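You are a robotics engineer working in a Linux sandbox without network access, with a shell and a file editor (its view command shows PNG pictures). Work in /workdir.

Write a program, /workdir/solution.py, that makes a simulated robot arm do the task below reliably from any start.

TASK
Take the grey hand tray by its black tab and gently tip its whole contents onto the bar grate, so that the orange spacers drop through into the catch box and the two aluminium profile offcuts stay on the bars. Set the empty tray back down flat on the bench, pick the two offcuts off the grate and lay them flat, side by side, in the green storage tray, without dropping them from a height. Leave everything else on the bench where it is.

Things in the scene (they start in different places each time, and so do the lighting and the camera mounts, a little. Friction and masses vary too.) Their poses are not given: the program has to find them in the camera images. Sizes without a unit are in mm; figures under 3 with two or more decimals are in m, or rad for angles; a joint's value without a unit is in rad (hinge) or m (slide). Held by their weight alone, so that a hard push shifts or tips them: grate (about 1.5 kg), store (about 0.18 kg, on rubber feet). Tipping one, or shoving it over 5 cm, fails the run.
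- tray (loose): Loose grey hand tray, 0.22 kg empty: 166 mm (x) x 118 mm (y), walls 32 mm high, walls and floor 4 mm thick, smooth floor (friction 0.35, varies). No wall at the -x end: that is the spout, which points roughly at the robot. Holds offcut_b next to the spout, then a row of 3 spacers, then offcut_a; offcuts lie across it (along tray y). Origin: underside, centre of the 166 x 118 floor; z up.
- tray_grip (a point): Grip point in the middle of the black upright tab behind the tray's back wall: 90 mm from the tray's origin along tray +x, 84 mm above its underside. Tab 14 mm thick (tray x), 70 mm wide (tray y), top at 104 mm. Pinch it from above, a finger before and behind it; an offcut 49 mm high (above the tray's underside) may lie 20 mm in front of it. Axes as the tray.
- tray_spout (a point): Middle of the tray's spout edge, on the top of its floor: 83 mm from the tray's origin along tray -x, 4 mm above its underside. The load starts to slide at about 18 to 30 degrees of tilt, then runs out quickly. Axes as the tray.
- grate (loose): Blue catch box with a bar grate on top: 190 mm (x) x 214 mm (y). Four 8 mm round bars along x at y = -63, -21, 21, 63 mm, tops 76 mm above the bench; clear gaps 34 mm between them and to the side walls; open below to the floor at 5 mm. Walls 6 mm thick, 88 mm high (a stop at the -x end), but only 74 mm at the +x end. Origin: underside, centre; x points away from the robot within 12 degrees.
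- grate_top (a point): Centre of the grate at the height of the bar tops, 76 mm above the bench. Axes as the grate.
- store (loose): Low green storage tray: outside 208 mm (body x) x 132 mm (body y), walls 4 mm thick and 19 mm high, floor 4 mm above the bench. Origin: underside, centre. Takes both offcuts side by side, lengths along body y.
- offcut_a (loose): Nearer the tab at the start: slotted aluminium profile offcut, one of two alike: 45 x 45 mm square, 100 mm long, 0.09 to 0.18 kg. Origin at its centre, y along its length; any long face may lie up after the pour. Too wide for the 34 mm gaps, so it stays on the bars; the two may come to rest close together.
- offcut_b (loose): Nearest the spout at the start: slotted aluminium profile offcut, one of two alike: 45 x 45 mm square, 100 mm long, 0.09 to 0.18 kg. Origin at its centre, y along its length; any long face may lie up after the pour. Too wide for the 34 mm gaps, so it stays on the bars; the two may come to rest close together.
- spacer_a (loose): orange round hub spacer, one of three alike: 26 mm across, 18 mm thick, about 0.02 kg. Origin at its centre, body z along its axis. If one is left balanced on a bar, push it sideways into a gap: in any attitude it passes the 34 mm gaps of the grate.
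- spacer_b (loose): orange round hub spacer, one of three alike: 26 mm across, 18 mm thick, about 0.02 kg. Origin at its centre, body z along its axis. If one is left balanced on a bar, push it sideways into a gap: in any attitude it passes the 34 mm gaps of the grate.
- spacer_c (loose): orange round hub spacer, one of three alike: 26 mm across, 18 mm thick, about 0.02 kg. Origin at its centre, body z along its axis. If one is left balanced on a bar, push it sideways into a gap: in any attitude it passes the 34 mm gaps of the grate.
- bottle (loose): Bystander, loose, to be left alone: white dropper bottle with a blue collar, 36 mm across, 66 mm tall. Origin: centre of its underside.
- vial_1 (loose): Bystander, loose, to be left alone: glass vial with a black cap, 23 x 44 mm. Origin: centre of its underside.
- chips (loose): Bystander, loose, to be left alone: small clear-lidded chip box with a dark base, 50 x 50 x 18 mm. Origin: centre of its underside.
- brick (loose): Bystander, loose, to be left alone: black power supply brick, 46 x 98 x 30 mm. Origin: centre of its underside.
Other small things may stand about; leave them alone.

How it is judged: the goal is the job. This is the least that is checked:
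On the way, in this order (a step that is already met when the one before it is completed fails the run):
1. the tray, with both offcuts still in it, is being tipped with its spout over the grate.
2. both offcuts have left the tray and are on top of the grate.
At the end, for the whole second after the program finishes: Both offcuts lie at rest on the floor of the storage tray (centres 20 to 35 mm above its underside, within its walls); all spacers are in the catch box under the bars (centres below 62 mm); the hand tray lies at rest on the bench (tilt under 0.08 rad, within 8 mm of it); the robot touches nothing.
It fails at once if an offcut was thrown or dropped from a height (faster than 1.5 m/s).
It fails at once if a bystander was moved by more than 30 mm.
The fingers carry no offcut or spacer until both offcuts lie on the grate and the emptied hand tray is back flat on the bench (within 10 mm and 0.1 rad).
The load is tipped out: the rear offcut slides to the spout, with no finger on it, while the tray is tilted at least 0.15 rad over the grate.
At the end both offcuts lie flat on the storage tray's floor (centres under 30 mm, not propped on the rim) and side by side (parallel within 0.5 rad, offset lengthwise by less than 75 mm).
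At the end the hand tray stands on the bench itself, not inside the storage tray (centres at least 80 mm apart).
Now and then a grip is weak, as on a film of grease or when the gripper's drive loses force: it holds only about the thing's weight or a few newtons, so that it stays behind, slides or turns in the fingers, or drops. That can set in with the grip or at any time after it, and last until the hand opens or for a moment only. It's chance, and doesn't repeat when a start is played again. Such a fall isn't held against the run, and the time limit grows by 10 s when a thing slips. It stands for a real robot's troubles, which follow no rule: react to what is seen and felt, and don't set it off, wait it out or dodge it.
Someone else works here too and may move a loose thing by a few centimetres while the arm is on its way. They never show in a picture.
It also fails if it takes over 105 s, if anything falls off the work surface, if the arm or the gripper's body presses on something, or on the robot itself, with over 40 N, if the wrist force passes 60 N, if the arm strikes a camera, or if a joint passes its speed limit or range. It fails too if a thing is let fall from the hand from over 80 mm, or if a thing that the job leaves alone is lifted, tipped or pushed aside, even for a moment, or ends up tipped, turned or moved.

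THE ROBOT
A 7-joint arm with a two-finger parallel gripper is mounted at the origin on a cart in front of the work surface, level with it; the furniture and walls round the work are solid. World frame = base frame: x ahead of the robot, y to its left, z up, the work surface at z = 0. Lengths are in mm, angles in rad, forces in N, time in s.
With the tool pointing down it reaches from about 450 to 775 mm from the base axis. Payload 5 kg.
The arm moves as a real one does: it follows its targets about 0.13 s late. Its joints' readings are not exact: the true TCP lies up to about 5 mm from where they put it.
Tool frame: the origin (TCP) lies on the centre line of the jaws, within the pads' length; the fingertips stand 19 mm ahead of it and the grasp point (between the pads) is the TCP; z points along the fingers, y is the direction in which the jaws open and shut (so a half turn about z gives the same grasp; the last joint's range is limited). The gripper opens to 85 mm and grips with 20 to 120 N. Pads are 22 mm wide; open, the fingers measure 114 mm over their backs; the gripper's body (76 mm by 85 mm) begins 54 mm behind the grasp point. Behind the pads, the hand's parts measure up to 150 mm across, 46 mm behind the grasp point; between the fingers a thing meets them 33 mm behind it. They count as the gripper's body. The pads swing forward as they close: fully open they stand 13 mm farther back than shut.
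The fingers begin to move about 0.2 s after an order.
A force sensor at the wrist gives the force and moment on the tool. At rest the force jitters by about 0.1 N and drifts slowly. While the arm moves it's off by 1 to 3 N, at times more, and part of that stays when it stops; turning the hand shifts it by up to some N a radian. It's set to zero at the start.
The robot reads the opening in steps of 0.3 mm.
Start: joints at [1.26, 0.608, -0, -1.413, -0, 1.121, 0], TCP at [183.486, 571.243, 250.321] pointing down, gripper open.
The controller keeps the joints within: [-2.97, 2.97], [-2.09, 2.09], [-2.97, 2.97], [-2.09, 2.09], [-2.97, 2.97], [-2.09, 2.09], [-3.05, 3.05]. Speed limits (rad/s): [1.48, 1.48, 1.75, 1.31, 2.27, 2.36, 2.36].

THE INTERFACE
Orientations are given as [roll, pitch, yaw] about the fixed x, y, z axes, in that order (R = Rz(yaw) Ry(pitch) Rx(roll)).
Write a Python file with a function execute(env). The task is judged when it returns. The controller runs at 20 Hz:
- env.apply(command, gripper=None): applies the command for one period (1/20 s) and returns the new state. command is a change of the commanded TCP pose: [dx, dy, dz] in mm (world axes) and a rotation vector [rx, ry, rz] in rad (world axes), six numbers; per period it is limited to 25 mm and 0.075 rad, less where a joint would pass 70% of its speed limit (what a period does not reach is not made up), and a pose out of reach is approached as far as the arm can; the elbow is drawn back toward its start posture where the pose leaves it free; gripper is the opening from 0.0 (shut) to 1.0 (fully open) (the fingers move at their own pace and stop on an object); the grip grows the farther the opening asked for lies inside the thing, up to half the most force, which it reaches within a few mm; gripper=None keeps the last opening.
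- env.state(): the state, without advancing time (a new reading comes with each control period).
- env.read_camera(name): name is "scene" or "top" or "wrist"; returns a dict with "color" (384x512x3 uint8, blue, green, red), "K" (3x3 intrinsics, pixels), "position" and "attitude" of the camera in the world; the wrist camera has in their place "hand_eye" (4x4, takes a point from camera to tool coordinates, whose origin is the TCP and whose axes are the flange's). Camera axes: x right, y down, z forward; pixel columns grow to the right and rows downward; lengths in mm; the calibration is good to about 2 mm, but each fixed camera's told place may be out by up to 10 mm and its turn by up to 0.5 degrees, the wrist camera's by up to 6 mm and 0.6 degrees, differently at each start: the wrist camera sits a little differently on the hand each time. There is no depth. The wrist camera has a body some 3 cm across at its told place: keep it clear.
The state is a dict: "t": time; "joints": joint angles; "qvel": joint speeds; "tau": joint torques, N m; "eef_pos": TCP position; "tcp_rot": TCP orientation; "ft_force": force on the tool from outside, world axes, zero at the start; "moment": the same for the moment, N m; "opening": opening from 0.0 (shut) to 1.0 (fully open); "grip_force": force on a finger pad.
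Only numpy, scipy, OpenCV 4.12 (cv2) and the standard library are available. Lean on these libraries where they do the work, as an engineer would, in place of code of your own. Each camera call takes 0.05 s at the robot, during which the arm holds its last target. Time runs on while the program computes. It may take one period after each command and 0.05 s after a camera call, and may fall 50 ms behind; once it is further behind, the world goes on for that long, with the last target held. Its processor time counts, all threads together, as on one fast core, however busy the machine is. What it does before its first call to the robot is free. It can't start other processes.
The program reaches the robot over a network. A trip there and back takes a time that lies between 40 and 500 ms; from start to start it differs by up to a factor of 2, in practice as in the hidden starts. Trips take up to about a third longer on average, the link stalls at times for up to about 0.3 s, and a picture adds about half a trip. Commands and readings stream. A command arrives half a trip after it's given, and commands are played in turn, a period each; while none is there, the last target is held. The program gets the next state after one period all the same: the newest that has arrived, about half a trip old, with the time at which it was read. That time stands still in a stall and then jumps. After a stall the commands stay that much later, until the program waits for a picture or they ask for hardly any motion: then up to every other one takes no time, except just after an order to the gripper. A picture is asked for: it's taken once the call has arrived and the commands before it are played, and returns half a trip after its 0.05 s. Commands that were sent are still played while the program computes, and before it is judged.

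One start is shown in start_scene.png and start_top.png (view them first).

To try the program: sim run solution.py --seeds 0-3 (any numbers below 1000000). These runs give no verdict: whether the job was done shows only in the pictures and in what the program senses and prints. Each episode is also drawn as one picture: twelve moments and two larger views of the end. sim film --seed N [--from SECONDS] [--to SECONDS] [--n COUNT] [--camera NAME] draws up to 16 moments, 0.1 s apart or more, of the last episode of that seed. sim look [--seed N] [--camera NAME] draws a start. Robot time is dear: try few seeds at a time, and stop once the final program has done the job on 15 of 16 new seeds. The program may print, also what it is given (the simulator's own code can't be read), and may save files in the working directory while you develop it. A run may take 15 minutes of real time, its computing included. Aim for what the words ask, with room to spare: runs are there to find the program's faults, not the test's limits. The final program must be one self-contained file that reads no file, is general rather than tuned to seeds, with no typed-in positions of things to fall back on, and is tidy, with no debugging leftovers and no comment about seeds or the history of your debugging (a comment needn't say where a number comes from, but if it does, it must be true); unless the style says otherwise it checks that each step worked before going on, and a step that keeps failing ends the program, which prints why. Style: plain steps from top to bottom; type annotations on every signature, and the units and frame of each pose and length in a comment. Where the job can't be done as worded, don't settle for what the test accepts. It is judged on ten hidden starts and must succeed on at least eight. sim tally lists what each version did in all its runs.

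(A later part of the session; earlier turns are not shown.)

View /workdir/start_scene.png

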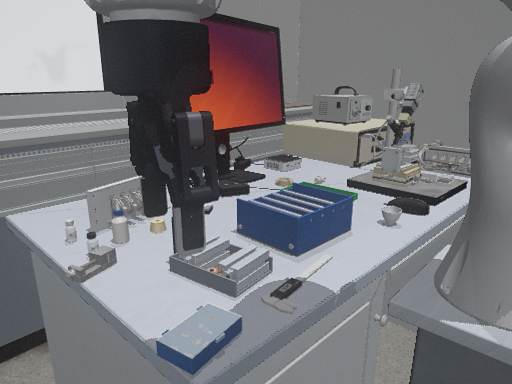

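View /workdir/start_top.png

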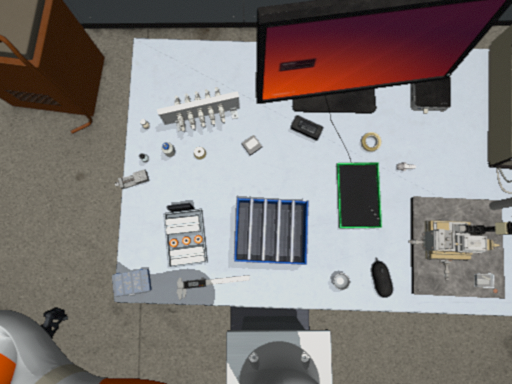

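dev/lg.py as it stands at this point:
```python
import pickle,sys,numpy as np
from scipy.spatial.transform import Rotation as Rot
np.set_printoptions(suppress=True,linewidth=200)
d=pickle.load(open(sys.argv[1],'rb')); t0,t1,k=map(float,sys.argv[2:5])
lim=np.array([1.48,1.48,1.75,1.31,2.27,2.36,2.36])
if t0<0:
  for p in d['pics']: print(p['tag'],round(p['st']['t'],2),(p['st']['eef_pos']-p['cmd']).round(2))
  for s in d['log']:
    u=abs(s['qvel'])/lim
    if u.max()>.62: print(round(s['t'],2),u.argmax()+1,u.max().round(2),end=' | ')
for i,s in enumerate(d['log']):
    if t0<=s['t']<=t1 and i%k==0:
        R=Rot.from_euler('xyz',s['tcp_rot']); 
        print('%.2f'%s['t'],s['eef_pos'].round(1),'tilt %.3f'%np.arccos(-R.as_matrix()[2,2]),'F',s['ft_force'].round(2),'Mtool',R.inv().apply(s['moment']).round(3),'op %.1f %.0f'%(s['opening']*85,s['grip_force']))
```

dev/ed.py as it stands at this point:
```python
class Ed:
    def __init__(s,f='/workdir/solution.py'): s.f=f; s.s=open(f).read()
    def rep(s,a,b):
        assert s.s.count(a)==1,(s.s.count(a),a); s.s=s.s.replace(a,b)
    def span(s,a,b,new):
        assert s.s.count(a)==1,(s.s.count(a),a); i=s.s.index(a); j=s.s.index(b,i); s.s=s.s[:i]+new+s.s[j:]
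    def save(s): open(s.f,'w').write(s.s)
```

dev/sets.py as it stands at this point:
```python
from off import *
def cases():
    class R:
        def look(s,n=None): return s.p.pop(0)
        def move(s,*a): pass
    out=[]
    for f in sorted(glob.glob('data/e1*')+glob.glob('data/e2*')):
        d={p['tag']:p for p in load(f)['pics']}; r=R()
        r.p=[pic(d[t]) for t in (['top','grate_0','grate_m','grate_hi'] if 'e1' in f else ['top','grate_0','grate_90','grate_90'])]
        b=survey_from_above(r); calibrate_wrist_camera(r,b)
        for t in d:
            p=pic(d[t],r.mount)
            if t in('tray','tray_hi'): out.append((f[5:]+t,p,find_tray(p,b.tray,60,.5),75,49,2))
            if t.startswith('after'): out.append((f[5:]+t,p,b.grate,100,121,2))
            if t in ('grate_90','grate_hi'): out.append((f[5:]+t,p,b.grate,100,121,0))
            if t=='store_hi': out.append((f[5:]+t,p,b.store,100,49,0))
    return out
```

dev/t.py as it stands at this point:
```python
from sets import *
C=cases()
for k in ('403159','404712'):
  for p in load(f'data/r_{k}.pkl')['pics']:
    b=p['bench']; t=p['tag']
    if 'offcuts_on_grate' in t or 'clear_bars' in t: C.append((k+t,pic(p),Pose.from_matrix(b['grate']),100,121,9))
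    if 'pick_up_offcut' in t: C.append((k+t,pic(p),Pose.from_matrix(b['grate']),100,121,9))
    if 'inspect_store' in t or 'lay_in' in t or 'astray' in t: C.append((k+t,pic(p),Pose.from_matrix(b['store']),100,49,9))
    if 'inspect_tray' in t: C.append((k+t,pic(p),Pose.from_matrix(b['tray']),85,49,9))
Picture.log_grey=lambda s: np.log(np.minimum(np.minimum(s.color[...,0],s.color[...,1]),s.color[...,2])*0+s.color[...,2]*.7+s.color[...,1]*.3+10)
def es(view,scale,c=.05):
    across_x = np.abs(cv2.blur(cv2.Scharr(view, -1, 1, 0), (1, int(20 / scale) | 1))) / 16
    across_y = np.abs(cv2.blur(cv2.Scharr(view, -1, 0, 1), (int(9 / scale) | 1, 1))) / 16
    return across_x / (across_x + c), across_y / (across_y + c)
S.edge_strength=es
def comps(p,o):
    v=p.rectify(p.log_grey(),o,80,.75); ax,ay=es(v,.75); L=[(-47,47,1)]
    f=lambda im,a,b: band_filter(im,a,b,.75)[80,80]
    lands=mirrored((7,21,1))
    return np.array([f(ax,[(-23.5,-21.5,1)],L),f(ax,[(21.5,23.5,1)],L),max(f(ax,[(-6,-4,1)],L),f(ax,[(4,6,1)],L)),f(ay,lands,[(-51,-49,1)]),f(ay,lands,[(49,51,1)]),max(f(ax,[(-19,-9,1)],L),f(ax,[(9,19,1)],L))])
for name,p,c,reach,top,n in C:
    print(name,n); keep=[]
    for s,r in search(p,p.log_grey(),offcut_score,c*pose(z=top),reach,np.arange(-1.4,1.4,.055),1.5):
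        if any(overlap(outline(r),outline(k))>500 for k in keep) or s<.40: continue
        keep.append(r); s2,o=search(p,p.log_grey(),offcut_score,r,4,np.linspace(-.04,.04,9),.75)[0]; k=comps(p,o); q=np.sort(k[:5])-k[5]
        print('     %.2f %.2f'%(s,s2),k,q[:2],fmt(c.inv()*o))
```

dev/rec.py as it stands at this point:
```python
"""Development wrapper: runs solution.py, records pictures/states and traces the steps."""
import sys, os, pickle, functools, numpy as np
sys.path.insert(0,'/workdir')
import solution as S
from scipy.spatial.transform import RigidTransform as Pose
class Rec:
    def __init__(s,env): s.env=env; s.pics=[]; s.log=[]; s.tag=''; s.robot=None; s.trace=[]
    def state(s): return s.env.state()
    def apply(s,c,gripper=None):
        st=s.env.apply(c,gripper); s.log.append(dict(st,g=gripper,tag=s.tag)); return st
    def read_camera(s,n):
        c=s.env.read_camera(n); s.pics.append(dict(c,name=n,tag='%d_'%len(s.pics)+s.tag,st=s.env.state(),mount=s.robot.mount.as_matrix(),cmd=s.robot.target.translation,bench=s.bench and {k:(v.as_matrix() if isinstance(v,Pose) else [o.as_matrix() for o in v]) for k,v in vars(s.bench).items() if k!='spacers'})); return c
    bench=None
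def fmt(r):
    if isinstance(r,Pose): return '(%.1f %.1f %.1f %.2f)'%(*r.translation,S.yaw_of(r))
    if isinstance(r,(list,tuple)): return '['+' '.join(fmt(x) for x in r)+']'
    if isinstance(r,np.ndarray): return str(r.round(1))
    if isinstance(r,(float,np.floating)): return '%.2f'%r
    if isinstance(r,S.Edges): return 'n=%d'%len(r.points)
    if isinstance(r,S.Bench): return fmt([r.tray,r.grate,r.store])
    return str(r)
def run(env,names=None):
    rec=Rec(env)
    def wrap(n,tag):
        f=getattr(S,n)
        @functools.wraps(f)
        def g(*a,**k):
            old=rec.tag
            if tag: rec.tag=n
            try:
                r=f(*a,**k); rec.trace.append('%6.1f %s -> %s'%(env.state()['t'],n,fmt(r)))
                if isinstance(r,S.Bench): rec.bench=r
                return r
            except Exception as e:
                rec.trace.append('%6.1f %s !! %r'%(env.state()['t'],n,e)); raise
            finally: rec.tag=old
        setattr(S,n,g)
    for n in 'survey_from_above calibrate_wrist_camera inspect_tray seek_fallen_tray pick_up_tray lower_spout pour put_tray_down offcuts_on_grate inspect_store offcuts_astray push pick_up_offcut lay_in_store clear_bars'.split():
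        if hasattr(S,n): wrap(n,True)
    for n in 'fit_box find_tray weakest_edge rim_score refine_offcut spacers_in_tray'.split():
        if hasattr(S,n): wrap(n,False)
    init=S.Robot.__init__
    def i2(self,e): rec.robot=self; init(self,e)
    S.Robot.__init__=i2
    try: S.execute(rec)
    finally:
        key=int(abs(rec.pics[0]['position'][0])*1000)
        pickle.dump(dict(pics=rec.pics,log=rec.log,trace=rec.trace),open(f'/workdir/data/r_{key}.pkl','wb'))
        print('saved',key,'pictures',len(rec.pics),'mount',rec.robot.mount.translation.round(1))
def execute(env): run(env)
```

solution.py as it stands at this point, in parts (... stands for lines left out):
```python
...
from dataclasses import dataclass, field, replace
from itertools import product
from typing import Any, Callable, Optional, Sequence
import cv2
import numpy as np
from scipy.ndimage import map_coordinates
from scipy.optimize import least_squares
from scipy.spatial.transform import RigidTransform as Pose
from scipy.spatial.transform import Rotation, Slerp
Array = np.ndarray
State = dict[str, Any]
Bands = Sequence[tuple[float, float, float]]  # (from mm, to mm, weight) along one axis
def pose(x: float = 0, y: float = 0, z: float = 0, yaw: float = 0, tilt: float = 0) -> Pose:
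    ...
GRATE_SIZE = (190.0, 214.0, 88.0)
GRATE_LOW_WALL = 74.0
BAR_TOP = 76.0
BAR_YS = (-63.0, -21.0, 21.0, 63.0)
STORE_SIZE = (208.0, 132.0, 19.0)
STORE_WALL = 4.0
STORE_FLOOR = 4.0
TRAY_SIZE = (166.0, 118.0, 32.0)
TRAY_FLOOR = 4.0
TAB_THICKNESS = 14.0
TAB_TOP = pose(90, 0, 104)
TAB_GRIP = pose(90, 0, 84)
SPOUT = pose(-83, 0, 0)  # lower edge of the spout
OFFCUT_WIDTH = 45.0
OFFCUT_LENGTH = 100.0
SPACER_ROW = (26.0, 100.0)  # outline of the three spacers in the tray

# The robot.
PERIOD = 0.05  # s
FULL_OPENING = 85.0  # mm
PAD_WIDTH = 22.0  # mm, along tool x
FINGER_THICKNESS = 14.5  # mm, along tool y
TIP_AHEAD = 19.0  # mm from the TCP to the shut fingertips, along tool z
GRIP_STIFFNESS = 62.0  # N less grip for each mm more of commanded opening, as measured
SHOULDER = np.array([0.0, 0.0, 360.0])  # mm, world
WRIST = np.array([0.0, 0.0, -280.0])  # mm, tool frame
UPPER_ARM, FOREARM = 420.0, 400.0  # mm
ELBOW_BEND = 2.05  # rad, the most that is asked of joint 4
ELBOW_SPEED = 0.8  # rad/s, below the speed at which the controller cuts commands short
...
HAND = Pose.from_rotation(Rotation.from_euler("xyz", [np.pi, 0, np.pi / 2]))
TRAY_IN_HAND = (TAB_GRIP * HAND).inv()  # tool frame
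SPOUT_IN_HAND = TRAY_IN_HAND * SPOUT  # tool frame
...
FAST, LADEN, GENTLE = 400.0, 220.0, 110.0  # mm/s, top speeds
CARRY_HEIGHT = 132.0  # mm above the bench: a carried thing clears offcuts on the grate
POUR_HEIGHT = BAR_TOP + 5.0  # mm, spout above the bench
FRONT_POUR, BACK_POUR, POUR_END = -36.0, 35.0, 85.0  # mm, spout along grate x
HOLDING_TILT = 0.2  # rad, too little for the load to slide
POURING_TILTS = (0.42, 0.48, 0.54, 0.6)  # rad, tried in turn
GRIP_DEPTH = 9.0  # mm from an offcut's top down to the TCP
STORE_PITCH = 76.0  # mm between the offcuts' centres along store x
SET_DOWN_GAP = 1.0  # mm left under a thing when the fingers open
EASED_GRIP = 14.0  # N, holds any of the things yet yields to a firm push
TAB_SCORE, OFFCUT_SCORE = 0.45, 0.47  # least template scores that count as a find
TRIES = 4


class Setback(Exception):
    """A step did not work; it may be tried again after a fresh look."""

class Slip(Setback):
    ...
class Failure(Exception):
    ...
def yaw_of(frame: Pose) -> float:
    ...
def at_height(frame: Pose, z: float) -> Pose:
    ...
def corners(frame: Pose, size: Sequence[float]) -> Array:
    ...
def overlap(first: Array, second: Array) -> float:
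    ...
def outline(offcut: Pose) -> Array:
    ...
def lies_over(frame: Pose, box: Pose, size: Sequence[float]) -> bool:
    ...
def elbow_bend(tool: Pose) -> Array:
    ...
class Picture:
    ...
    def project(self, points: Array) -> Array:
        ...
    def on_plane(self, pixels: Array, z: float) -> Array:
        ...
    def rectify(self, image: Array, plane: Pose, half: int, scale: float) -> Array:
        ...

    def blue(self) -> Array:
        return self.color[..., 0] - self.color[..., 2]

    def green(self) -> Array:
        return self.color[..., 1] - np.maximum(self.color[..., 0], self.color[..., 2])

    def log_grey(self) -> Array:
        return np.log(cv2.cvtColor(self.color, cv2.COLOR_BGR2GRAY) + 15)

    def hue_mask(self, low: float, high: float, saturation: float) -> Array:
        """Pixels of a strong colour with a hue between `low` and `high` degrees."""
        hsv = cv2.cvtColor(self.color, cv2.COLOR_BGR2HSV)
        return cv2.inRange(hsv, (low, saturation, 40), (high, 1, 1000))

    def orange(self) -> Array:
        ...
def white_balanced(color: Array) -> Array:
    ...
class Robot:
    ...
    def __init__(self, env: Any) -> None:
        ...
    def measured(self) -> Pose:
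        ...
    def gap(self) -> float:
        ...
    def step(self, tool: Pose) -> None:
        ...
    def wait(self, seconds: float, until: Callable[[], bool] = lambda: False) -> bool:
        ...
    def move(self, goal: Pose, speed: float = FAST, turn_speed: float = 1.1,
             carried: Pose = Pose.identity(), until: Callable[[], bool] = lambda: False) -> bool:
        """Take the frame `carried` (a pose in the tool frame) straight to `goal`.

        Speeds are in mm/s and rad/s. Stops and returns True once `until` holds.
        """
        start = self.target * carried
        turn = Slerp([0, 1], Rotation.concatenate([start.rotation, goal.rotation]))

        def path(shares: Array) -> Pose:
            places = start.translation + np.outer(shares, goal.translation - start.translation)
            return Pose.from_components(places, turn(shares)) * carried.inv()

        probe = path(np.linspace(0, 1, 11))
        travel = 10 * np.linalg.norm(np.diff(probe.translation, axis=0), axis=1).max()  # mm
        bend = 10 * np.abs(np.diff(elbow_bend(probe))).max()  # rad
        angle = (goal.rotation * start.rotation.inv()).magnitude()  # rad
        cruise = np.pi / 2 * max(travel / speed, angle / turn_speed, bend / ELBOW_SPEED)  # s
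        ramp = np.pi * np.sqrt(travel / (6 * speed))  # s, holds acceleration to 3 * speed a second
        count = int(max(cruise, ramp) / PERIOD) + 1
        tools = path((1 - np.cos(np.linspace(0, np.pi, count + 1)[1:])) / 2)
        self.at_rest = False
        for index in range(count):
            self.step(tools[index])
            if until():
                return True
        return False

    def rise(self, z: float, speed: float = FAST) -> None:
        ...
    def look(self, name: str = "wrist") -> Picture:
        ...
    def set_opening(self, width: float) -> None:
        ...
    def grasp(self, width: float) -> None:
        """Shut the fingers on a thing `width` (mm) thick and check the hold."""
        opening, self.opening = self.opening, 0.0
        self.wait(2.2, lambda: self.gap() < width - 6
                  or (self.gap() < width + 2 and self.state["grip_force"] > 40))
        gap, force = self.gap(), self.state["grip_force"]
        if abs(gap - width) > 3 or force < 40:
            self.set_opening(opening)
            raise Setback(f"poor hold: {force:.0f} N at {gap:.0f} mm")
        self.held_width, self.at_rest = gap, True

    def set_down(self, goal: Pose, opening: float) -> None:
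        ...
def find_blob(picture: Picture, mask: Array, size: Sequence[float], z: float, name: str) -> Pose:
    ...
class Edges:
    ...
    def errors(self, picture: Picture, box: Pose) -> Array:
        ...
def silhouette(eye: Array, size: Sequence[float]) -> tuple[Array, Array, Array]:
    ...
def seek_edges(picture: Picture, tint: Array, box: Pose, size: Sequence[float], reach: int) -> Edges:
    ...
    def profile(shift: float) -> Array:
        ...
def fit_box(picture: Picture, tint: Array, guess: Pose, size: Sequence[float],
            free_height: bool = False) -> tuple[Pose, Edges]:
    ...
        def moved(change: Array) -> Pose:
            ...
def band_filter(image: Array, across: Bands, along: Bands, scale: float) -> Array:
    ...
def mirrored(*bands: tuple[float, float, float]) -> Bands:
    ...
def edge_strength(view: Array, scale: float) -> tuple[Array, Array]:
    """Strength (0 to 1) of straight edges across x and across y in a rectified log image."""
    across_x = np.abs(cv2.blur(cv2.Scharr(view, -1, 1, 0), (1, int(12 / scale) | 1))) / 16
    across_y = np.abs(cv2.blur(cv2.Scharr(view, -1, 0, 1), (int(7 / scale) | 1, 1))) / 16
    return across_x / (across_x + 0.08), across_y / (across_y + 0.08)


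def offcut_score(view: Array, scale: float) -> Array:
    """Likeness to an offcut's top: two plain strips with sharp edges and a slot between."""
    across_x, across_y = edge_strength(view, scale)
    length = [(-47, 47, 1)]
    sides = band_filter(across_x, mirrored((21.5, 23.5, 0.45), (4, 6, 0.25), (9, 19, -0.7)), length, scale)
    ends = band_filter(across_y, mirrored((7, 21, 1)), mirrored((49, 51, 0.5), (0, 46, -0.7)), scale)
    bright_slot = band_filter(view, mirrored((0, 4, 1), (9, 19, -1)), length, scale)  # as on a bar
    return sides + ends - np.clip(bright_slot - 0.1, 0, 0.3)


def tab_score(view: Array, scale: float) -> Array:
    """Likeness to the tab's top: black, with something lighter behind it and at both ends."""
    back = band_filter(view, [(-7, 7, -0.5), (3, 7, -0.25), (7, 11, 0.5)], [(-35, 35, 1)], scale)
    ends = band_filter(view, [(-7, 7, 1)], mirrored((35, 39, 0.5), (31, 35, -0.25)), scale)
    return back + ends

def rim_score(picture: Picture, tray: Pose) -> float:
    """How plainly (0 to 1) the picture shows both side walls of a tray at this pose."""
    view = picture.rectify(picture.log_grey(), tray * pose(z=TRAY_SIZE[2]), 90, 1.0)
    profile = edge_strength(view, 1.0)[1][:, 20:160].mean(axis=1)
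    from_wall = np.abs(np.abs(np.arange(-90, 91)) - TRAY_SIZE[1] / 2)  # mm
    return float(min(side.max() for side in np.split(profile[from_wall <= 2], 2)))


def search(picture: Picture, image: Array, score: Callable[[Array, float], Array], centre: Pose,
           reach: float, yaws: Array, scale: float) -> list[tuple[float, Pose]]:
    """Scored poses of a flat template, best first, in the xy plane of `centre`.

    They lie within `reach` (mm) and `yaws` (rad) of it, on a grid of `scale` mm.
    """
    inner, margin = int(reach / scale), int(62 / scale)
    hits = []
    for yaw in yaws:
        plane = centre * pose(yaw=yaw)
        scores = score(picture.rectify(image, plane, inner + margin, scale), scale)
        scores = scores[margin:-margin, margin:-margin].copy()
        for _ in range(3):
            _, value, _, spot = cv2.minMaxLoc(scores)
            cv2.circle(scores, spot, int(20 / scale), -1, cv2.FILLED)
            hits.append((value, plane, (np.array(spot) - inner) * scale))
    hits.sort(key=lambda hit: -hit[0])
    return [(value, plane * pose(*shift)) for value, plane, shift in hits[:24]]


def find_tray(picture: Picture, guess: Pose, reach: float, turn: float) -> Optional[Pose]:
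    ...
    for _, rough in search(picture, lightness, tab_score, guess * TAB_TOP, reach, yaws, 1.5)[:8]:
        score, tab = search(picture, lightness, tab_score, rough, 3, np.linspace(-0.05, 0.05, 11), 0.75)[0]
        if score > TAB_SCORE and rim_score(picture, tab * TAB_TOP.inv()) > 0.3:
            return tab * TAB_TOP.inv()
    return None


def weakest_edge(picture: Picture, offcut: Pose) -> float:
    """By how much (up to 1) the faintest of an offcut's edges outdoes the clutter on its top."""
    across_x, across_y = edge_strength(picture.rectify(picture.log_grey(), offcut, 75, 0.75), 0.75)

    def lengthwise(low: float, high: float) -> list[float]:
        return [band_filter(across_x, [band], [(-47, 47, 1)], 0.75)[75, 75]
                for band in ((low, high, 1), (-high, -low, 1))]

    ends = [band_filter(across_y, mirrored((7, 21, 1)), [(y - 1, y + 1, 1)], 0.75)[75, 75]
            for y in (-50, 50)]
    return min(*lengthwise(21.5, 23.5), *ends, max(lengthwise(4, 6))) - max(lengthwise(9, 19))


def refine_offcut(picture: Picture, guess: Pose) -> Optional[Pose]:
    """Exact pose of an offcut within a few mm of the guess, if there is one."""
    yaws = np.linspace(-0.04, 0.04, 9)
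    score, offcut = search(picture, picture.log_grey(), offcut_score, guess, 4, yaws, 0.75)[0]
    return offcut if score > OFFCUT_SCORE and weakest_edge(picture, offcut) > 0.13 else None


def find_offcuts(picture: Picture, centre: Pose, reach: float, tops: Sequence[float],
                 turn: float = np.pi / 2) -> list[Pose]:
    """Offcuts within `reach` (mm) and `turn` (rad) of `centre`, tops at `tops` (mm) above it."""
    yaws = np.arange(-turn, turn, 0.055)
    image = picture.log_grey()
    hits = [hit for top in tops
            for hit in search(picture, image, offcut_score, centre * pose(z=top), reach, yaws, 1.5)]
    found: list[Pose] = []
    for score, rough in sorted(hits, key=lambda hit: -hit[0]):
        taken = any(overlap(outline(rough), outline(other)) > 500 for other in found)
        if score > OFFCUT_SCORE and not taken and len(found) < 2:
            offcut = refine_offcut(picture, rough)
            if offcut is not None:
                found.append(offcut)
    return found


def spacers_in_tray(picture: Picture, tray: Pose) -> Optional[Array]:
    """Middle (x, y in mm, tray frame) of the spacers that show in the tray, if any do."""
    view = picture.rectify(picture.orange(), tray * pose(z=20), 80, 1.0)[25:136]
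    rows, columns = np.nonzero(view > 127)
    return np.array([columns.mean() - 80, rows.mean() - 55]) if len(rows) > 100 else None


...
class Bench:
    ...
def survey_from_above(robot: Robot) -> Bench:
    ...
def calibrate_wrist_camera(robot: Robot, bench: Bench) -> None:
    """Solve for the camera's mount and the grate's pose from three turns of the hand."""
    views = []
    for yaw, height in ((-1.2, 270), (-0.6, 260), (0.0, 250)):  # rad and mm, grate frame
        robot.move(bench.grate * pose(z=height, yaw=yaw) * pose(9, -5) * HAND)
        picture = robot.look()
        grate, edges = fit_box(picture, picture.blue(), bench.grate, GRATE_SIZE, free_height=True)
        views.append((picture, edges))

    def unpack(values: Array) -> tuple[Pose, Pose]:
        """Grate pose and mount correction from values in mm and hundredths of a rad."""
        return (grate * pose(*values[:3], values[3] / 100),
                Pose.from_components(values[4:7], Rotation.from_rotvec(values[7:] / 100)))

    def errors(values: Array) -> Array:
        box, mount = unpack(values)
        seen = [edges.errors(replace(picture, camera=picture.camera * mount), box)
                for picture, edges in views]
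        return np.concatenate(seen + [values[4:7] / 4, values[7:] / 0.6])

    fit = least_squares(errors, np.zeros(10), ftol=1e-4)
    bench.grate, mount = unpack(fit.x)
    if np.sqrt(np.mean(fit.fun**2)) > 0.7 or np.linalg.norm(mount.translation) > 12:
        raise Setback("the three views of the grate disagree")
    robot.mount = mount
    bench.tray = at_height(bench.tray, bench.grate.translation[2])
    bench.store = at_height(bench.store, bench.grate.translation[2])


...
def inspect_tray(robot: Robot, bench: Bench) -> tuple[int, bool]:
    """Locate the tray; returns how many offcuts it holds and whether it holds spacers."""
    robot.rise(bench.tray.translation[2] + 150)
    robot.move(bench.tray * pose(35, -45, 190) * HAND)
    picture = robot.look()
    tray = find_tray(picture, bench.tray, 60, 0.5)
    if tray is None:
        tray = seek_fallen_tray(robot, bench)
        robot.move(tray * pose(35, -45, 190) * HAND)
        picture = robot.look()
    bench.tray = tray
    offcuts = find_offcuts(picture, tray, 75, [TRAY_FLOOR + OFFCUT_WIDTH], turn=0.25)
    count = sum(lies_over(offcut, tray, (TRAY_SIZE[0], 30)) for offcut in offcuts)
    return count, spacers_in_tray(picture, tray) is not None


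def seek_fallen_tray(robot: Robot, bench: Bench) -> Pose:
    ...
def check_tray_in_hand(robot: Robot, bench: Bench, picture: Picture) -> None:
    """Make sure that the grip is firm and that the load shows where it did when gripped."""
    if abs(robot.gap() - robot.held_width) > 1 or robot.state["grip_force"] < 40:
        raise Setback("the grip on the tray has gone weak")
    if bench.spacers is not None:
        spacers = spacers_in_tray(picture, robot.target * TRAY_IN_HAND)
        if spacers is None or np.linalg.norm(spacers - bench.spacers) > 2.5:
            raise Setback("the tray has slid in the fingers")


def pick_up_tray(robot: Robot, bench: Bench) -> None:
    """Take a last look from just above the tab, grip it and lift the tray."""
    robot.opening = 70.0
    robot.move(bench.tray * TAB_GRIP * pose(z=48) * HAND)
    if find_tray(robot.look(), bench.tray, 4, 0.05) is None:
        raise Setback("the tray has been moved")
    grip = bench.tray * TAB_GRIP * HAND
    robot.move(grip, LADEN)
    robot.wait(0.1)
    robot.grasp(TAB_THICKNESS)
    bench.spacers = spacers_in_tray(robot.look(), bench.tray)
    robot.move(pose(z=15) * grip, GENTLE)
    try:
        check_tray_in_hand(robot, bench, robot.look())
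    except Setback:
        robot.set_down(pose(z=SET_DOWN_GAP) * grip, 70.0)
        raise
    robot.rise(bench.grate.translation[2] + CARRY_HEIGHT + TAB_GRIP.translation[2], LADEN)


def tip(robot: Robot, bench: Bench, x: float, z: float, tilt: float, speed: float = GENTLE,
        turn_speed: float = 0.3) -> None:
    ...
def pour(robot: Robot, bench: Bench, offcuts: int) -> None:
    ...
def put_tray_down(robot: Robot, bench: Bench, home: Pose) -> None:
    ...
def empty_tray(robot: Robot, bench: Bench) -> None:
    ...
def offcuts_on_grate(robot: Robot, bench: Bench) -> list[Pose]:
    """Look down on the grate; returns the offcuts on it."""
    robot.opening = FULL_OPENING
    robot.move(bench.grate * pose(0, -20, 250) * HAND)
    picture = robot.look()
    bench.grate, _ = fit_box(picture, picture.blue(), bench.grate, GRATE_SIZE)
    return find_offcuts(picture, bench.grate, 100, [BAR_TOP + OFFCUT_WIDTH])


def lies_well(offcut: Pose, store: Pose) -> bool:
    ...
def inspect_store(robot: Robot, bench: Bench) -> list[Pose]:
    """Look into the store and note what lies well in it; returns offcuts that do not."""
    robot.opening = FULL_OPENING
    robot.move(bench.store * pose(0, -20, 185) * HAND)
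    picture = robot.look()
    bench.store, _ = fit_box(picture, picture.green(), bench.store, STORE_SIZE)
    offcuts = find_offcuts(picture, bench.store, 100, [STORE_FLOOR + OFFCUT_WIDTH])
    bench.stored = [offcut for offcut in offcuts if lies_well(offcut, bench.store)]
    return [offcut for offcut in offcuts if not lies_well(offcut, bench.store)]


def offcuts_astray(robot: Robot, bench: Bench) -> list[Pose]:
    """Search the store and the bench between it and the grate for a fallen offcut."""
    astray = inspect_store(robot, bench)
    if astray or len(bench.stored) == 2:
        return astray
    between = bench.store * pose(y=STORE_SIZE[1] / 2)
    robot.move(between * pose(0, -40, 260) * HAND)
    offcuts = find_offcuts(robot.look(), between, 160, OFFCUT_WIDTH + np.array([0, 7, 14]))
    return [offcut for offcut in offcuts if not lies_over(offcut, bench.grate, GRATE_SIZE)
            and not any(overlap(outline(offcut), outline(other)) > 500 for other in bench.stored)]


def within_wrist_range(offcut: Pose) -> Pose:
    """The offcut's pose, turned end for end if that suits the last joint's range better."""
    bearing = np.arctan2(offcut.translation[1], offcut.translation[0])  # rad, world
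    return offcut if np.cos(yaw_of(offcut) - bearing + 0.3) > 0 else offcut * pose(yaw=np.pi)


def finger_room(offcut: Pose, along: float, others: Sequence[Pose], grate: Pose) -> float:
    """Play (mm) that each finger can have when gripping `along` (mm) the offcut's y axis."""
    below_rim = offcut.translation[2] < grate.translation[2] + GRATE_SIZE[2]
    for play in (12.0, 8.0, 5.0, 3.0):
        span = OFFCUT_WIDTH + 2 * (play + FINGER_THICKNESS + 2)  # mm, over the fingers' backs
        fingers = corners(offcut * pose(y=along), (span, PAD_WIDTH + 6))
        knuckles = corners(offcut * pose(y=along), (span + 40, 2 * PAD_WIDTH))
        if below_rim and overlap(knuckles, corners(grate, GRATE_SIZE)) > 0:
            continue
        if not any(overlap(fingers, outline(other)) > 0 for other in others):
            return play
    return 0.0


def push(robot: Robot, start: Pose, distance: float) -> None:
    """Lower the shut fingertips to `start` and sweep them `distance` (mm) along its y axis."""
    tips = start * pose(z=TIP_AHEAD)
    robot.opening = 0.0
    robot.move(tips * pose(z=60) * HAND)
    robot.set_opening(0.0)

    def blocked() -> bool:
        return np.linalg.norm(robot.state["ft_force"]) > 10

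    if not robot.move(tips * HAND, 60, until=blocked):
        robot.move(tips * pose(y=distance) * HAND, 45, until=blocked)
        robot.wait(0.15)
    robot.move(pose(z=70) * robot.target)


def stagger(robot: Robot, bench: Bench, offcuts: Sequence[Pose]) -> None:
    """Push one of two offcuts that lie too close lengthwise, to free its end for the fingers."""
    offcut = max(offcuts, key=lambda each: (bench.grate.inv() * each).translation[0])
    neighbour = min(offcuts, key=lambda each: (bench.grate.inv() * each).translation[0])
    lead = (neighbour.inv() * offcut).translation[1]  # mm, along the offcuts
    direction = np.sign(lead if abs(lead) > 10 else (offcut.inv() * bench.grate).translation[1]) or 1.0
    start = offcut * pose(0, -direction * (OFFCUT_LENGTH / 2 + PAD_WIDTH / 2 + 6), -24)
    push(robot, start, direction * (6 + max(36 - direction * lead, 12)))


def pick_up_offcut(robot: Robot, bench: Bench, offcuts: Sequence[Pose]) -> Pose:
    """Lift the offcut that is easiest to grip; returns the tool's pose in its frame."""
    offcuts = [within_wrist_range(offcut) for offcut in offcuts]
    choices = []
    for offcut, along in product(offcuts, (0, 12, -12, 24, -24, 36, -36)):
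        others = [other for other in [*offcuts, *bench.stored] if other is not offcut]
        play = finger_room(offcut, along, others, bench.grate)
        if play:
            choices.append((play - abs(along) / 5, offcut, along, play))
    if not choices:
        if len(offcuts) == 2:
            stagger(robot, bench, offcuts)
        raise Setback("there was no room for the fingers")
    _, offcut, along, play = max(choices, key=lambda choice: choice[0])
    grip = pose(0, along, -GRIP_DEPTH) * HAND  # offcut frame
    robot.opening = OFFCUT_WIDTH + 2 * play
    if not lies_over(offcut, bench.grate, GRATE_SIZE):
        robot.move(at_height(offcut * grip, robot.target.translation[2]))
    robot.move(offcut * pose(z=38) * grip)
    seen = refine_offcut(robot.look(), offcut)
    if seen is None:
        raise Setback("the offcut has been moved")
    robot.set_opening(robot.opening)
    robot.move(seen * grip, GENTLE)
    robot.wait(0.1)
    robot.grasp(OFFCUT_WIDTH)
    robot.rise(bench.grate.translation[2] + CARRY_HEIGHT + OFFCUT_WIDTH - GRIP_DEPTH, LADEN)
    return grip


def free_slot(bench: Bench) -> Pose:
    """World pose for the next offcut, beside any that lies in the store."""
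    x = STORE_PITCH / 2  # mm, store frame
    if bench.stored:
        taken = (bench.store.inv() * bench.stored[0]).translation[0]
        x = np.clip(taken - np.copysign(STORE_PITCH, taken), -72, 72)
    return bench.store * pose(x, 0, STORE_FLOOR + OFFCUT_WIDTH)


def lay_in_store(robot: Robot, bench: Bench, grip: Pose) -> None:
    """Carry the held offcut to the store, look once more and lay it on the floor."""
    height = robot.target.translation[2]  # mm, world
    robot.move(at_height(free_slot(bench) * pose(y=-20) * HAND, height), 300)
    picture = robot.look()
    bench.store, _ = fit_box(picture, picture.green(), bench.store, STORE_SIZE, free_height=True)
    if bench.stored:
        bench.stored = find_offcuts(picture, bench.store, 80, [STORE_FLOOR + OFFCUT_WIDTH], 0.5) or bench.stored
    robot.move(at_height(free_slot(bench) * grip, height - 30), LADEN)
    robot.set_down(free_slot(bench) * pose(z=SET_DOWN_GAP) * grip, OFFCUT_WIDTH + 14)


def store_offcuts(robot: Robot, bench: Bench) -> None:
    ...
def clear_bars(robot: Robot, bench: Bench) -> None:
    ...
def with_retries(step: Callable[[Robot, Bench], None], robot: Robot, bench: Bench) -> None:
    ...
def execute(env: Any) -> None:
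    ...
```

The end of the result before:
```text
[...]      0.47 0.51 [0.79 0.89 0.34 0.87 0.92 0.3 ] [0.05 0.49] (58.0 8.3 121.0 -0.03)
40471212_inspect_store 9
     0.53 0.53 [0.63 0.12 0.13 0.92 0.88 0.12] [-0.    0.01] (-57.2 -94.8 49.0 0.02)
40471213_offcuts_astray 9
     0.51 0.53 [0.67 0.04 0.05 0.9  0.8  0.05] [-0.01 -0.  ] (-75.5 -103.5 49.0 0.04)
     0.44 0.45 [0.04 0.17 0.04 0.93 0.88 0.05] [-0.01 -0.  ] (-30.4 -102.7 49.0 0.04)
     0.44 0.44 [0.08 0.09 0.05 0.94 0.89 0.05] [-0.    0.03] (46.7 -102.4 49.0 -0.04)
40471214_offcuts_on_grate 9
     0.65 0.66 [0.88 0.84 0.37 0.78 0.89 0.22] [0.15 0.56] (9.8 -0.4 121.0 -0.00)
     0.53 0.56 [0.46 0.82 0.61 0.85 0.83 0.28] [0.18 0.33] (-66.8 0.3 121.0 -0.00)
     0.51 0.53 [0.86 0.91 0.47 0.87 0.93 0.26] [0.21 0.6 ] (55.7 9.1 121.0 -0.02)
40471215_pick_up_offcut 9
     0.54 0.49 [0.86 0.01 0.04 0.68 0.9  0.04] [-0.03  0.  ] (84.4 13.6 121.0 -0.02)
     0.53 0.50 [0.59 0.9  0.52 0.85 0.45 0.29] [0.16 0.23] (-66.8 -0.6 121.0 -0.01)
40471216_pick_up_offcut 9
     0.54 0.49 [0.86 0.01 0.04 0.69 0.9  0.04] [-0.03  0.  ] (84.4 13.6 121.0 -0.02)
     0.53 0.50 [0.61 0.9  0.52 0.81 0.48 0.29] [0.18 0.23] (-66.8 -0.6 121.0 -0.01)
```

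```bash
cd /workdir; python3 dev/lg.py data/r_403159.pkl 50.5 53 4; cd dev; python3 - <<'E'
from ed import Ed
e=Ed()
e.rep('''    def log_grey(self) -> Array:
        return np.log(cv2.cvtColor(self.color, cv2.COLOR_BGR2GRAY) + 15)
''','''    def log_grey(self) -> Array:
        """Log brightness, weighted so that the blue and the green walls come out dark."""
        return np.log(0.3 * self.color[..., 1] + 0.7 * self.color[..., 2] + 10)
''')
e.rep("(1, int(12 / scale) | 1)","(1, int(20 / scale) | 1)"); e.rep("(int(7 / scale) | 1, 1)","(int(9 / scale) | 1, 1)")
e.rep("return across_x / (across_x + 0.08), across_y / (across_y + 0.08)","return across_x / (across_x + 0.05), across_y / (across_y + 0.05)")
e.rep('''    return sides + ends - np.clip(bright_slot - 0.1, 0, 0.3)
''','''    return sides + ends - np.clip(bright_slot - 0.1, 0, 0.3)


def light_offcut_score(view: Array, scale: float) -> Array:
    """Likeness to an offcut's top on a dark ground: in the tray, the store or on the grate."""
    beside = band_filter(view, mirrored((8, 20, 1), (25, 34, -1)), [(-47, 47, 1)], scale)
    beyond = band_filter(view, mirrored((8, 20, 1)), mirrored((35, 47, 1), (53, 60, -1)), scale)
    return offcut_score(view, scale) + 0.12 * np.tanh(2 * (beside + beyond))
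''')
e.span('def weakest_edge','def spacers_in_tray','''def weakest_edge(picture: Picture, offcut: Pose) -> float:
    """Strength (0 to 1) of the faintest of the four edges round an offcut's top."""
    across_x, across_y = edge_strength(picture.rectify(picture.log_grey(), offcut, 75, 0.75), 0.75)
    sides = [band_filter(across_x, [(x - 1, x + 1, 1)], [(-47, 47, 1)], 0.75) for x in (-22.5, 22.5)]
    ends = [band_filter(across_y, mirrored((7, 21, 1)), [(y - 1, y + 1, 1)], 0.75) for y in (-50, 50)]
    return min(edge[75, 75] for edge in sides + ends)


def find_offcuts(picture: Picture, centre: Pose, reach: float, turn: float,
                 tops: Sequence[float], score: Score = light_offcut_score) -> list[Pose]:
    """Offcuts within `reach` (mm) and `turn` (rad) of `centre`, tops at `tops` (mm) above it."""
    image = picture.log_grey()
    hits = [hit for top in tops for hit in
            search(picture, image, score, centre * pose(z=top), reach, np.arange(-turn, turn, 0.055), 1.5)]
    found: list[Pose] = []
    for value, rough in sorted(hits, key=lambda hit: -hit[0]):
        if value < OFFCUT_SCORE or len(found) == 2:
            break
        if not any(overlap(outline(rough), outline(other)) > 500 for other in found):
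            _, offcut = search(picture, image, score, rough, 3, np.linspace(-0.04, 0.04, 9), 0.75)[0]
            if weakest_edge(picture, offcut) > 0.27:
                found.append(offcut)
    return found


''')
e.rep("score: Callable[[Array, float], Array], centre: Pose,","score: Score, centre: Pose,")
e.rep('''Bands =''','''Score = Callable[[Array, float], Array]  # of a rectified image and its mm a pixel
Bands =''')
e.rep("0.45, 0.47  #","0.45, 0.48  #")
e.rep("find_offcuts(picture, tray, 75, [TRAY_FLOOR + OFFCUT_WIDTH], turn=0.25)","find_offcuts(picture, tray, 75, 0.25, [TRAY_FLOOR + OFFCUT_WIDTH])")
e.rep("    return find_offcuts(picture, bench.grate, 100, [BAR_TOP + OFFCUT_WIDTH])","    return find_offcuts(picture, bench.grate, 100, np.pi / 2, [BAR_TOP + OFFCUT_WIDTH])")
e.rep("find_offcuts(picture, bench.store, 100, [STORE_FLOOR + OFFCUT_WIDTH])","find_offcuts(picture, bench.store, 100, np.pi / 2, [STORE_FLOOR + OFFCUT_WIDTH])")
e.rep("find_offcuts(robot.look(), between, 160, OFFCUT_WIDTH + np.array([0, 7, 14]))","find_offcuts(robot.look(), between, 160, np.pi / 2, OFFCUT_WIDTH + np.array([0, 7, 14]), offcut_score)")
e.rep("find_offcuts(picture, bench.store, 80, [STORE_FLOOR + OFFCUT_WIDTH], 0.5)","find_offcuts(picture, bench.store, 80, 0.5, [STORE_FLOOR + OFFCUT_WIDTH])")
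e.rep('''        grate, edges = fit_box(picture, picture.blue(), bench.grate, GRATE_SIZE, free_height=True)
''','''        grate, edges = fit_box(picture, picture.blue(), bench.grate, GRATE_SIZE, free_height=True)
        bench.grate = grate
''')
e.rep('''        travel = 10 *''','''        if elbow_bend(probe)[1:].max() > ELBOW_BEND + 0.03:
            raise Setback("a pose lies too near the robot's base to be reached")
        travel = 10 *''')
e.span('        opening, self.opening = self.opening, 0.0','        gap, force =','''        opening, self.opening = self.opening, width + 4
        self.wait((opening - self.opening) / FINGER_SPEED + PERIOD)
        for self.opening in np.arange(width + 4, width - 3, -0.7):  # mm; no snapping shut
            self.wait(PERIOD)
        self.opening = 0.0
        self.wait(1.5, lambda: self.gap() < width - 6
                  or (self.gap() < width + 2 and self.state["grip_force"] > FIRM_GRIP))
''')
e.rep("abs(gap - width) > 3 or force < 40","abs(gap - width) > 3 or force < FIRM_GRIP")
e.rep('robot.state["grip_force"] < 40','robot.state["grip_force"] < FIRM_GRIP')
e.rep("EASED_GRIP = 14.0","FIRM_GRIP = 35.0  # N, the least that a sound grip reaches\nEASED_GRIP = 14.0")
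e.rep("PAD_WIDTH = 22.0","FINGER_SPEED = 140.0  # mm/s, of the opening\nPAD_WIDTH = 22.0")
e.span('def finger_room','def push','''def leaned_to_reach(tool: Pose) -> Pose:
    """The tool pose, leaned about its x axis if the elbow cannot bend enough otherwise."""
    for lean, sign in product(np.arange(0, 0.33, 0.02), (1, -1)):
        leaned = tool * Pose.from_rotation(Rotation.from_euler("x", sign * lean))
        if elbow_bend(leaned) <= ELBOW_BEND:
            return leaned
    raise Setback("an offcut lies too near the robot's base")


@dataclass
class Pick:
    """A way to grip an offcut."""
    offcut: Pose
    grip: Pose  # tool pose in the offcut's frame
    play: float  # mm between each open finger and the offcut
    draw: float  # mm it must be drawn along its x axis before an upright hand can reach it

    def merit(self) -> float:
        return self.play - abs(self.grip.translation[1]) / 5 - self.draw / 4


def has_room(pick: Pick, others: Sequence[Pose], grate: Pose) -> bool:
    """Whether the fingers keep clear of the other offcuts and of the grate's walls."""
    middle = pick.offcut * pose(pick.draw / 2, pick.grip.translation[1])
    span = OFFCUT_WIDTH + 2 * (pick.play + FINGER_THICKNESS + 2) + pick.draw  # mm, swept by the fingers
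    if pick.offcut.translation[2] < grate.translation[2] + GRATE_SIZE[2]:
        if overlap(corners(middle, (span + 40, 2 * PAD_WIDTH)), corners(grate, GRATE_SIZE)) > 0:
            return False
    swept = [corners(middle, (span, PAD_WIDTH + 6)), outline(pick.offcut * pose(pick.draw))]
    return not any(overlap(shape, outline(other)) > 0 for other in others
                   for shape in (swept if pick.draw else swept[:1]))


def best_pick(bench: Bench, offcuts: Sequence[Pose]) -> Optional[Pick]:
    """The easiest way to grip one of the offcuts, if there is any."""
    picks = []
    draws = np.arange(0.0, 90.0, 3.0)  # mm
    for offcut, along in product(offcuts, (0, 12, -12, 24, -24, 36, -36)):
        others = [other for other in [*offcuts, *bench.stored] if other is not offcut]
        offcut, grip = within_wrist_range(offcut), pose(0, along, -GRIP_DEPTH) * HAND
        reachable = elbow_bend(offcut * Pose.from_translation(np.outer(draws, [1, 0, 0])) * grip) <= ELBOW_BEND
        if reachable.any():
            options = (Pick(offcut, grip, play, draws[reachable][0]) for play in (12.0, 8.0, 5.0, 3.0))
            picks += [pick for pick in options if has_room(pick, others, bench.grate)]
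    return max(picks, key=Pick.merit, default=None)


''')
e.rep('''    robot.move(tips * pose(z=60) * HAND)
''','''    robot.move(pose(z=60) * leaned_to_reach(tips * HAND))
''')
e.rep("robot.move(tips * HAND, 60, until=blocked)","robot.move(leaned_to_reach(tips * HAND), 60, until=blocked)")
e.rep("robot.move(tips * pose(y=distance) * HAND, 45","robot.move(leaned_to_reach(tips * pose(y=distance) * HAND), 45")
e.rep('''    neighbour = min(offcuts, key=lambda each: (bench.grate.inv() * each).translation[0])
''','''    neighbour = min(offcuts, key=lambda each: (bench.grate.inv() * each).translation[0])
    offcut, neighbour = within_wrist_range(offcut), within_wrist_range(neighbour)
''')
e.span('def pick_up_offcut','def free_slot','''def hover_over_offcut(robot: Robot, bench: Bench, offcuts: Sequence[Pose]) -> Pick:
    """Choose an offcut and bring the open fingers just above where it is last seen to be."""
    for _ in range(TRIES):
        pick = best_pick(bench, offcuts)
        if pick is None:
            if len(offcuts) == 2:
                stagger(robot, bench, offcuts)
            raise Setback("there was no room for the fingers")
        on_grate = lies_over(pick.offcut, bench.grate, GRATE_SIZE)
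        above = pose(z=38) * leaned_to_reach(pick.offcut * pick.grip)
        robot.opening = OFFCUT_WIDTH + 2 * pick.play
        if not on_grate:
            robot.move(at_height(above, robot.target.translation[2]))
        robot.move(above)
        seen = find_offcuts(robot.look(), pick.offcut, 30, 0.3, [0],
                            light_offcut_score if on_grate else offcut_score)
        if not seen:
            break
        if np.linalg.norm(seen[0].translation - pick.offcut.translation) < 4:
            return replace(pick, offcut=seen[0])
        offcuts = [seen[0]] + [other for other in offcuts
                               if np.linalg.norm(other.translation - pick.offcut.translation) > 1]
    raise Setback("the offcut is not where it was")


def pick_up_offcut(robot: Robot, bench: Bench, offcuts: Sequence[Pose]) -> Pose:
    """Lift the offcut that is easiest to grip; returns the tool's pose in its frame."""
    pick = hover_over_offcut(robot, bench, offcuts)
    robot.set_opening(robot.opening)
    robot.move(leaned_to_reach(pick.offcut * pick.grip), GENTLE)
    if pick.draw:
        robot.move(pick.offcut * pose(pick.draw) * pick.grip, 70, 0.4)
    robot.grasp(OFFCUT_WIDTH)
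    robot.rise(bench.grate.translation[2] + CARRY_HEIGHT + OFFCUT_WIDTH - GRIP_DEPTH, LADEN)
    return pick.grip


''')
e.rep('''    robot.move(grip, LADEN)
    robot.wait(0.1)
''','''    robot.move(grip, LADEN)
''')
e.save()
r=Ed('rec.py')
r.rep("rim_score refine_offcut","rim_score find_offcuts best_pick")
r.rep("    if isinstance(r,S.Edges)","    if isinstance(r,S.Pick): return 'pick %s along %.0f play %.0f draw %.0f'%(fmt(r.offcut),r.grip.translation[1],r.play,r.draw)\n    if isinstance(r,S.Edges)")
r.save()
E
cd ..; cat > dev/t3.py <<'E'
from sets import *
C=cases() if len(sys.argv)<2 else []
for f in (['data/r_%s.pkl'%k for k in sys.argv[1:]] or sorted(glob.glob('data/r_*'))):
  k=f[7:13]
  for p in load(f)['pics']:
    b=p['bench']; t=p['tag']
    if 'offcuts_on_grate' in t or 'clear_bars' in t or 'pick_up_offcut' in t: C.append((k+' '+t,pic(p),Pose.from_matrix(b['grate']),100,121,9))
    if 'inspect_store' in t or 'lay_in' in t: C.append((k+' '+t,pic(p),Pose.from_matrix(b['store']),100,49,9))
    if 'inspect_tray' in t: C.append((k+' '+t,pic(p),Pose.from_matrix(b['tray']),85,49,9))
for name,p,c,reach,top,n in C:
    print(name,end=': '); keep=[]
    for s,r in search(p,p.log_grey(),light_offcut_score,c*pose(z=top),reach,np.arange(-1.57,1.57,.055),1.5):
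        if any(overlap(outline(r),outline(k))>500 for k in keep) or s<.42: continue
        keep.append(r); s2,o=search(p,p.log_grey(),light_offcut_score,r,3,np.linspace(-.04,.04,9),.75)[0]; w=weakest_edge(p,o); q=c.inv()*o
        print('%s%.2f w%.2f (%.0f %.0f %.2f)'%('*' if s>S.OFFCUT_SCORE and w>.27 else '',s,w,*q.translation[:2],yaw_of(q)),end=' | ')
    print()
E
python3 dev/t3.py
```

```text
50.56 [444.2  46.3 106.5] tilt 0.001 F [ 1.57 -0.21 17.62] Mtool [ 0.274 -0.012 -0.013] op 44.6 38
50.76 [443.5  46.2 114. ] tilt 0.000 F [ 0.73 -0.43 -2.09] Mtool [-0.011 -0.005 -0.003] op 44.6 25
50.96 [443.7  46.2 137. ] tilt 0.000 F [ 1.02  0.09 -2.29] Mtool [-0.038  0.003 -0.009] op 44.3 33
51.16 [443.8  46.2 157.2] tilt 0.000 F [0.78 0.22 0.19] Mtool [-0.035  0.006 -0.006] op 44.3 33
51.36 [444.5  42.4 161.7] tilt 0.000 F [ 0.25  1.8  -0.78] Mtool [ 0.008  0.068 -0.011] op 44.3 33
51.56 [449.1  21.3 161.9] tilt 0.000 F [ 0.83  1.27 -1.45] Mtool [-0.006  0.057 -0.   ] op 44.3 33
51.75 [457.3 -15.8 161.9] tilt 0.000 F [-0.    0.94 -0.91] Mtool [-0.011  0.04  -0.003] op 44.3 33
51.95 [468.4 -67.1 161.9] tilt 0.000 F [ 0.58  1.56 -1.06] Mtool [-0.022  0.032 -0.024] op 44.3 33
52.16 [ 481.2 -126.3  161.9] tilt 0.000 F [ 1.34  0.21 -2.09] Mtool [-0.031 -0.007 -0.008] op 44.3 33
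52.35 [ 492.2 -178.2  161.9] tilt 0.000 F [ 0.67 -0.65 -1.35] Mtool [-0.026 -0.04   0.008] op 44.3 33
52.55 [ 501.4 -222.1  161.9] tilt 0.000 F [-0.11 -0.94 -1.32] Mtool [-0.026 -0.061  0.004] op 44.3 33
52.76 [ 507.1 -250.   161.9] tilt 0.000 F [ 0.69 -0.98 -1.54] Mtool [-0.032 -0.057 -0.011] op 44.3 33
e1_377572.pkltray_hi: *0.98 w0.75 (-54 -1 0.00) | *0.95 w0.71 (44 -2 0.01) | 
e1_377572.pklgrate_hi: *0.75 w0.70 (-20 -37 1.56) | *0.75 w0.70 (-20 20 -1.57) | 0.48 w0.06 (101 -44 0.05) | 
e1_377572.pklstore_hi: 
e1_400149.pkltray_hi: *0.78 w0.68 (40 0 0.00) | *0.67 w0.43 (-57 -3 0.00) | 
e1_400149.pklgrate_hi: 0.57 w0.04 (-17 -12 1.56) | 
e1_400149.pklstore_hi: 0.44 w0.03 (41 80 1.55) | 0.43 w0.02 (56 -89 -1.56) | 0.42 w0.08 (-52 -116 0.20) | 
e2_389927.pklgrate_90: 0.66 w0.11 (13 -14 1.56) | 0.66 w0.16 (13 38 -1.57) | 0.44 w0.27 (-44 -128 0.50) | 
e2_389927.pkltray: *0.90 w0.85 (41 1 -0.01) | *0.85 w0.49 (-53 2 -0.01) | 0.45 w0.18 (-27 -98 0.48) | 
e2_389927.pklafter: *0.89 w0.77 (-76 -3 0.34) | *0.85 w0.72 (-25 52 1.06) | 0.50 w0.03 (92 -46 0.13) | 
e2_389927.pklafter_b: *0.92 w0.87 (-75 -4 0.34) | *0.84 w0.73 (-24 52 1.06) | 0.45 w0.04 (76 -34 0.17) | 
e2_389927.pklafter_a: *0.90 w0.74 (-76 -3 0.34) | *0.84 w0.75 (-25 52 1.06) | 0.43 w0.32 (25 -89 -1.48) | 
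e2_400149.pklgrate_90: 0.46 w0.25 (43 -111 1.38) | 0.43 w0.04 (-11 -9 1.55) | 
e2_400149.pkltray: *0.71 w0.70 (40 1 -0.00) | *0.58 w0.59 (-56 -1 -0.01) | 
e2_400149.pklafter: *0.82 w0.63 (-68 -1 -0.01) | *0.79 w0.73 (-7 1 0.31) | 
e2_400149.pklafter_b: *0.83 w0.59 (-68 -1 -0.01) | *0.77 w0.77 (-6 0 0.31) | 
e2_400149.pklafter_a: *0.84 w0.63 (-7 1 0.30) | *0.72 w0.72 (-68 -2 0.00) | 0.43 w0.18 (64 -115 1.38) | 
403159 4_inspect_tray: *0.93 w0.83 (58 1 0.00) | *0.86 w0.42 (-36 1 0.01) | 0.47 w0.06 (-104 -42 1.18) | 0.45 w0.12 (21 -96 -0.36) | 
403159 10_inspect_tray: 0.51 w0.10 (21 28 1.56) | 0.49 w0.08 (-45 4 0.01) | 0.44 w0.16 (21 -16 -1.47) | 0.43 w0.02 (82 79 1.56) | 0.42 w0.30 (29 -106 -0.43) | 
403159 11_offcuts_on_grate: *0.84 w0.79 (13 1 0.00) | *0.80 w0.74 (-65 3 -0.00) | 
403159 12_pick_up_offcut: *0.87 w0.62 (12 -1 0.01) | 0.52 w0.00 (1 91 1.57) | *0.49 w0.30 (-67 3 -0.01) | 0.47 w0.04 (97 24 0.04) | 
403159 13_lay_in_store: 0.51 w0.05 (48 -16 -1.56) | 0.49 w0.03 (36 -104 -0.05) | 0.43 w0.14 (-101 -58 -0.09) | 
403159 14_inspect_store: *0.92 w0.87 (38 2 0.01) | 0.57 w0.13 (-53 -100 0.00) | 0.43 w0.10 (4 -97 -0.06) | 
403159 15_offcuts_on_grate: *0.81 w0.68 (-67 2 -0.00) | 0.59 w0.26 (9 59 -1.57) | 
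403159 16_pick_up_offcut: *0.85 w0.83 (-66 2 -0.00) | 0.47 w0.45 (-31 64 -1.46) | 
403159 17_lay_in_store: *0.98 w0.65 (39 2 0.01) | 0.49 w0.04 (-42 -37 0.01) | 
403159 18_inspect_store: *0.92 w0.82 (38 2 0.00) | *0.88 w0.87 (-38 1 0.00) | 0.56 w0.13 (-53 -100 0.02) | 
403159 19_clear_bars: 0.47 w0.38 (-45 -96 0.08) | 
404712 4_inspect_tray: *0.83 w0.62 (-42 10 -0.01) | *0.77 w0.77 (55 10 0.01) | 
404712 10_inspect_tray: 0.46 w0.08 (22 30 -1.54) | 0.42 w0.29 (55 -77 -1.46) | 
404712 11_offcuts_on_grate: *0.79 w0.78 (12 -1 0.00) | *0.65 w0.40 (-65 -0 -0.01) | 
404712 12_inspect_store: 0.64 w0.11 (-57 -94 0.02) | 0.50 w0.11 (-1 -95 -0.02) | 0.47 w0.21 (72 -97 -0.30) | 
404712 14_offcuts_on_grate: *0.77 w0.79 (10 -0 -0.01) | *0.64 w0.47 (-67 1 0.00) | 0.45 w0.24 (73 -92 -0.09) | 
404712 15_pick_up_offcut: *0.67 w0.59 (-67 -0 -0.01) | 0.62 w0.00 (84 13 -0.01) | 0.52 w0.00 (-21 94 -1.57) | 
404712 16_pick_up_offcut: *0.66 w0.61 (-67 -0 -0.01) | 0.62 w0.00 (84 13 -0.00) | 0.53 w0.00 (-21 94 -1.57) |
```

```bash
cd /workdir/dev; python3 - <<'E'
from ed import Ed
e=Ed()
e.rep("0.12 * np.tanh(2 * (beside + beyond))","0.12 * (np.tanh(2 * (beside + beyond)) - 0.5)")
e.rep("hits[:24]","hits[:40]")
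e.rep('''    return find_offcuts(picture, bench.grate, 100, np.pi / 2, [BAR_TOP + OFFCUT_WIDTH])''','''    # Poses along the bars are left out, since the bars themselves look like that.
    return find_offcuts(picture, bench.grate, 90, 1.4, [BAR_TOP + OFFCUT_WIDTH])''')
e.save()
E
cd ..; cat > dev/go.sh <<'E'
#!/bin/bash
cd /workdir; sim run ${2:-dev/rec.py} --seeds $1 | grep -v "drawn, picture" | sed 's/(forces smoothed over 0.04 s; joint_speed as a share of its limit)//'
E
chmod +x dev/go.sh; dev/go.sh 3,5,6,7
```

```text
seed 3: ran (60.38 s, 1.89 s of it while the program computed)
  peaks : {'wrist_N': 31.44, 'joint_speed': 0.44}; upsets: ['grate was moved 25 mm at 2.3 s']
  printed:
    Done: both offcuts lie in the store and the bars are clear.
    saved 404712 pictures 20 mount [ 1.3 -1.7 -0.5]
seed 5: stopped at 115.01 s: out of time (115.01 s, 0.91 s of it while the program computed)
  peaks : {'wrist_N': 32.15, 'joint_speed': 0.45}
  printed:
    saved 378835 pictures 30 mount [-0.   1.8  0.6]
seed 6: ran (93.21 s, 2.2 s of it while the program computed)
  peaks : {'wrist_N': 40.57, 'joint_speed': 0.47}
  printed:
    Emptying the tray: the tray has slid in the fingers.
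    Emptying the tray: the grip on the tray has gone weak.
    Storing the offcuts: there was no room for the fingers.
    Done: both offcuts lie in the store and the bars are clear.
    saved 384846 pictures 30 mount [-0.6 -1.2 -0.4]
seed 7: ran (59.8 s, 1.85 s of it while the program computed)
  peaks : {'wrist_N': 11.48, 'joint_speed': 0.46}
  printed:
    Done: both offcuts lie in the store and the bars are clear.
    saved 400463 pictures 20 mount [ 2.6 -1.7 -0.5]
4 run
```

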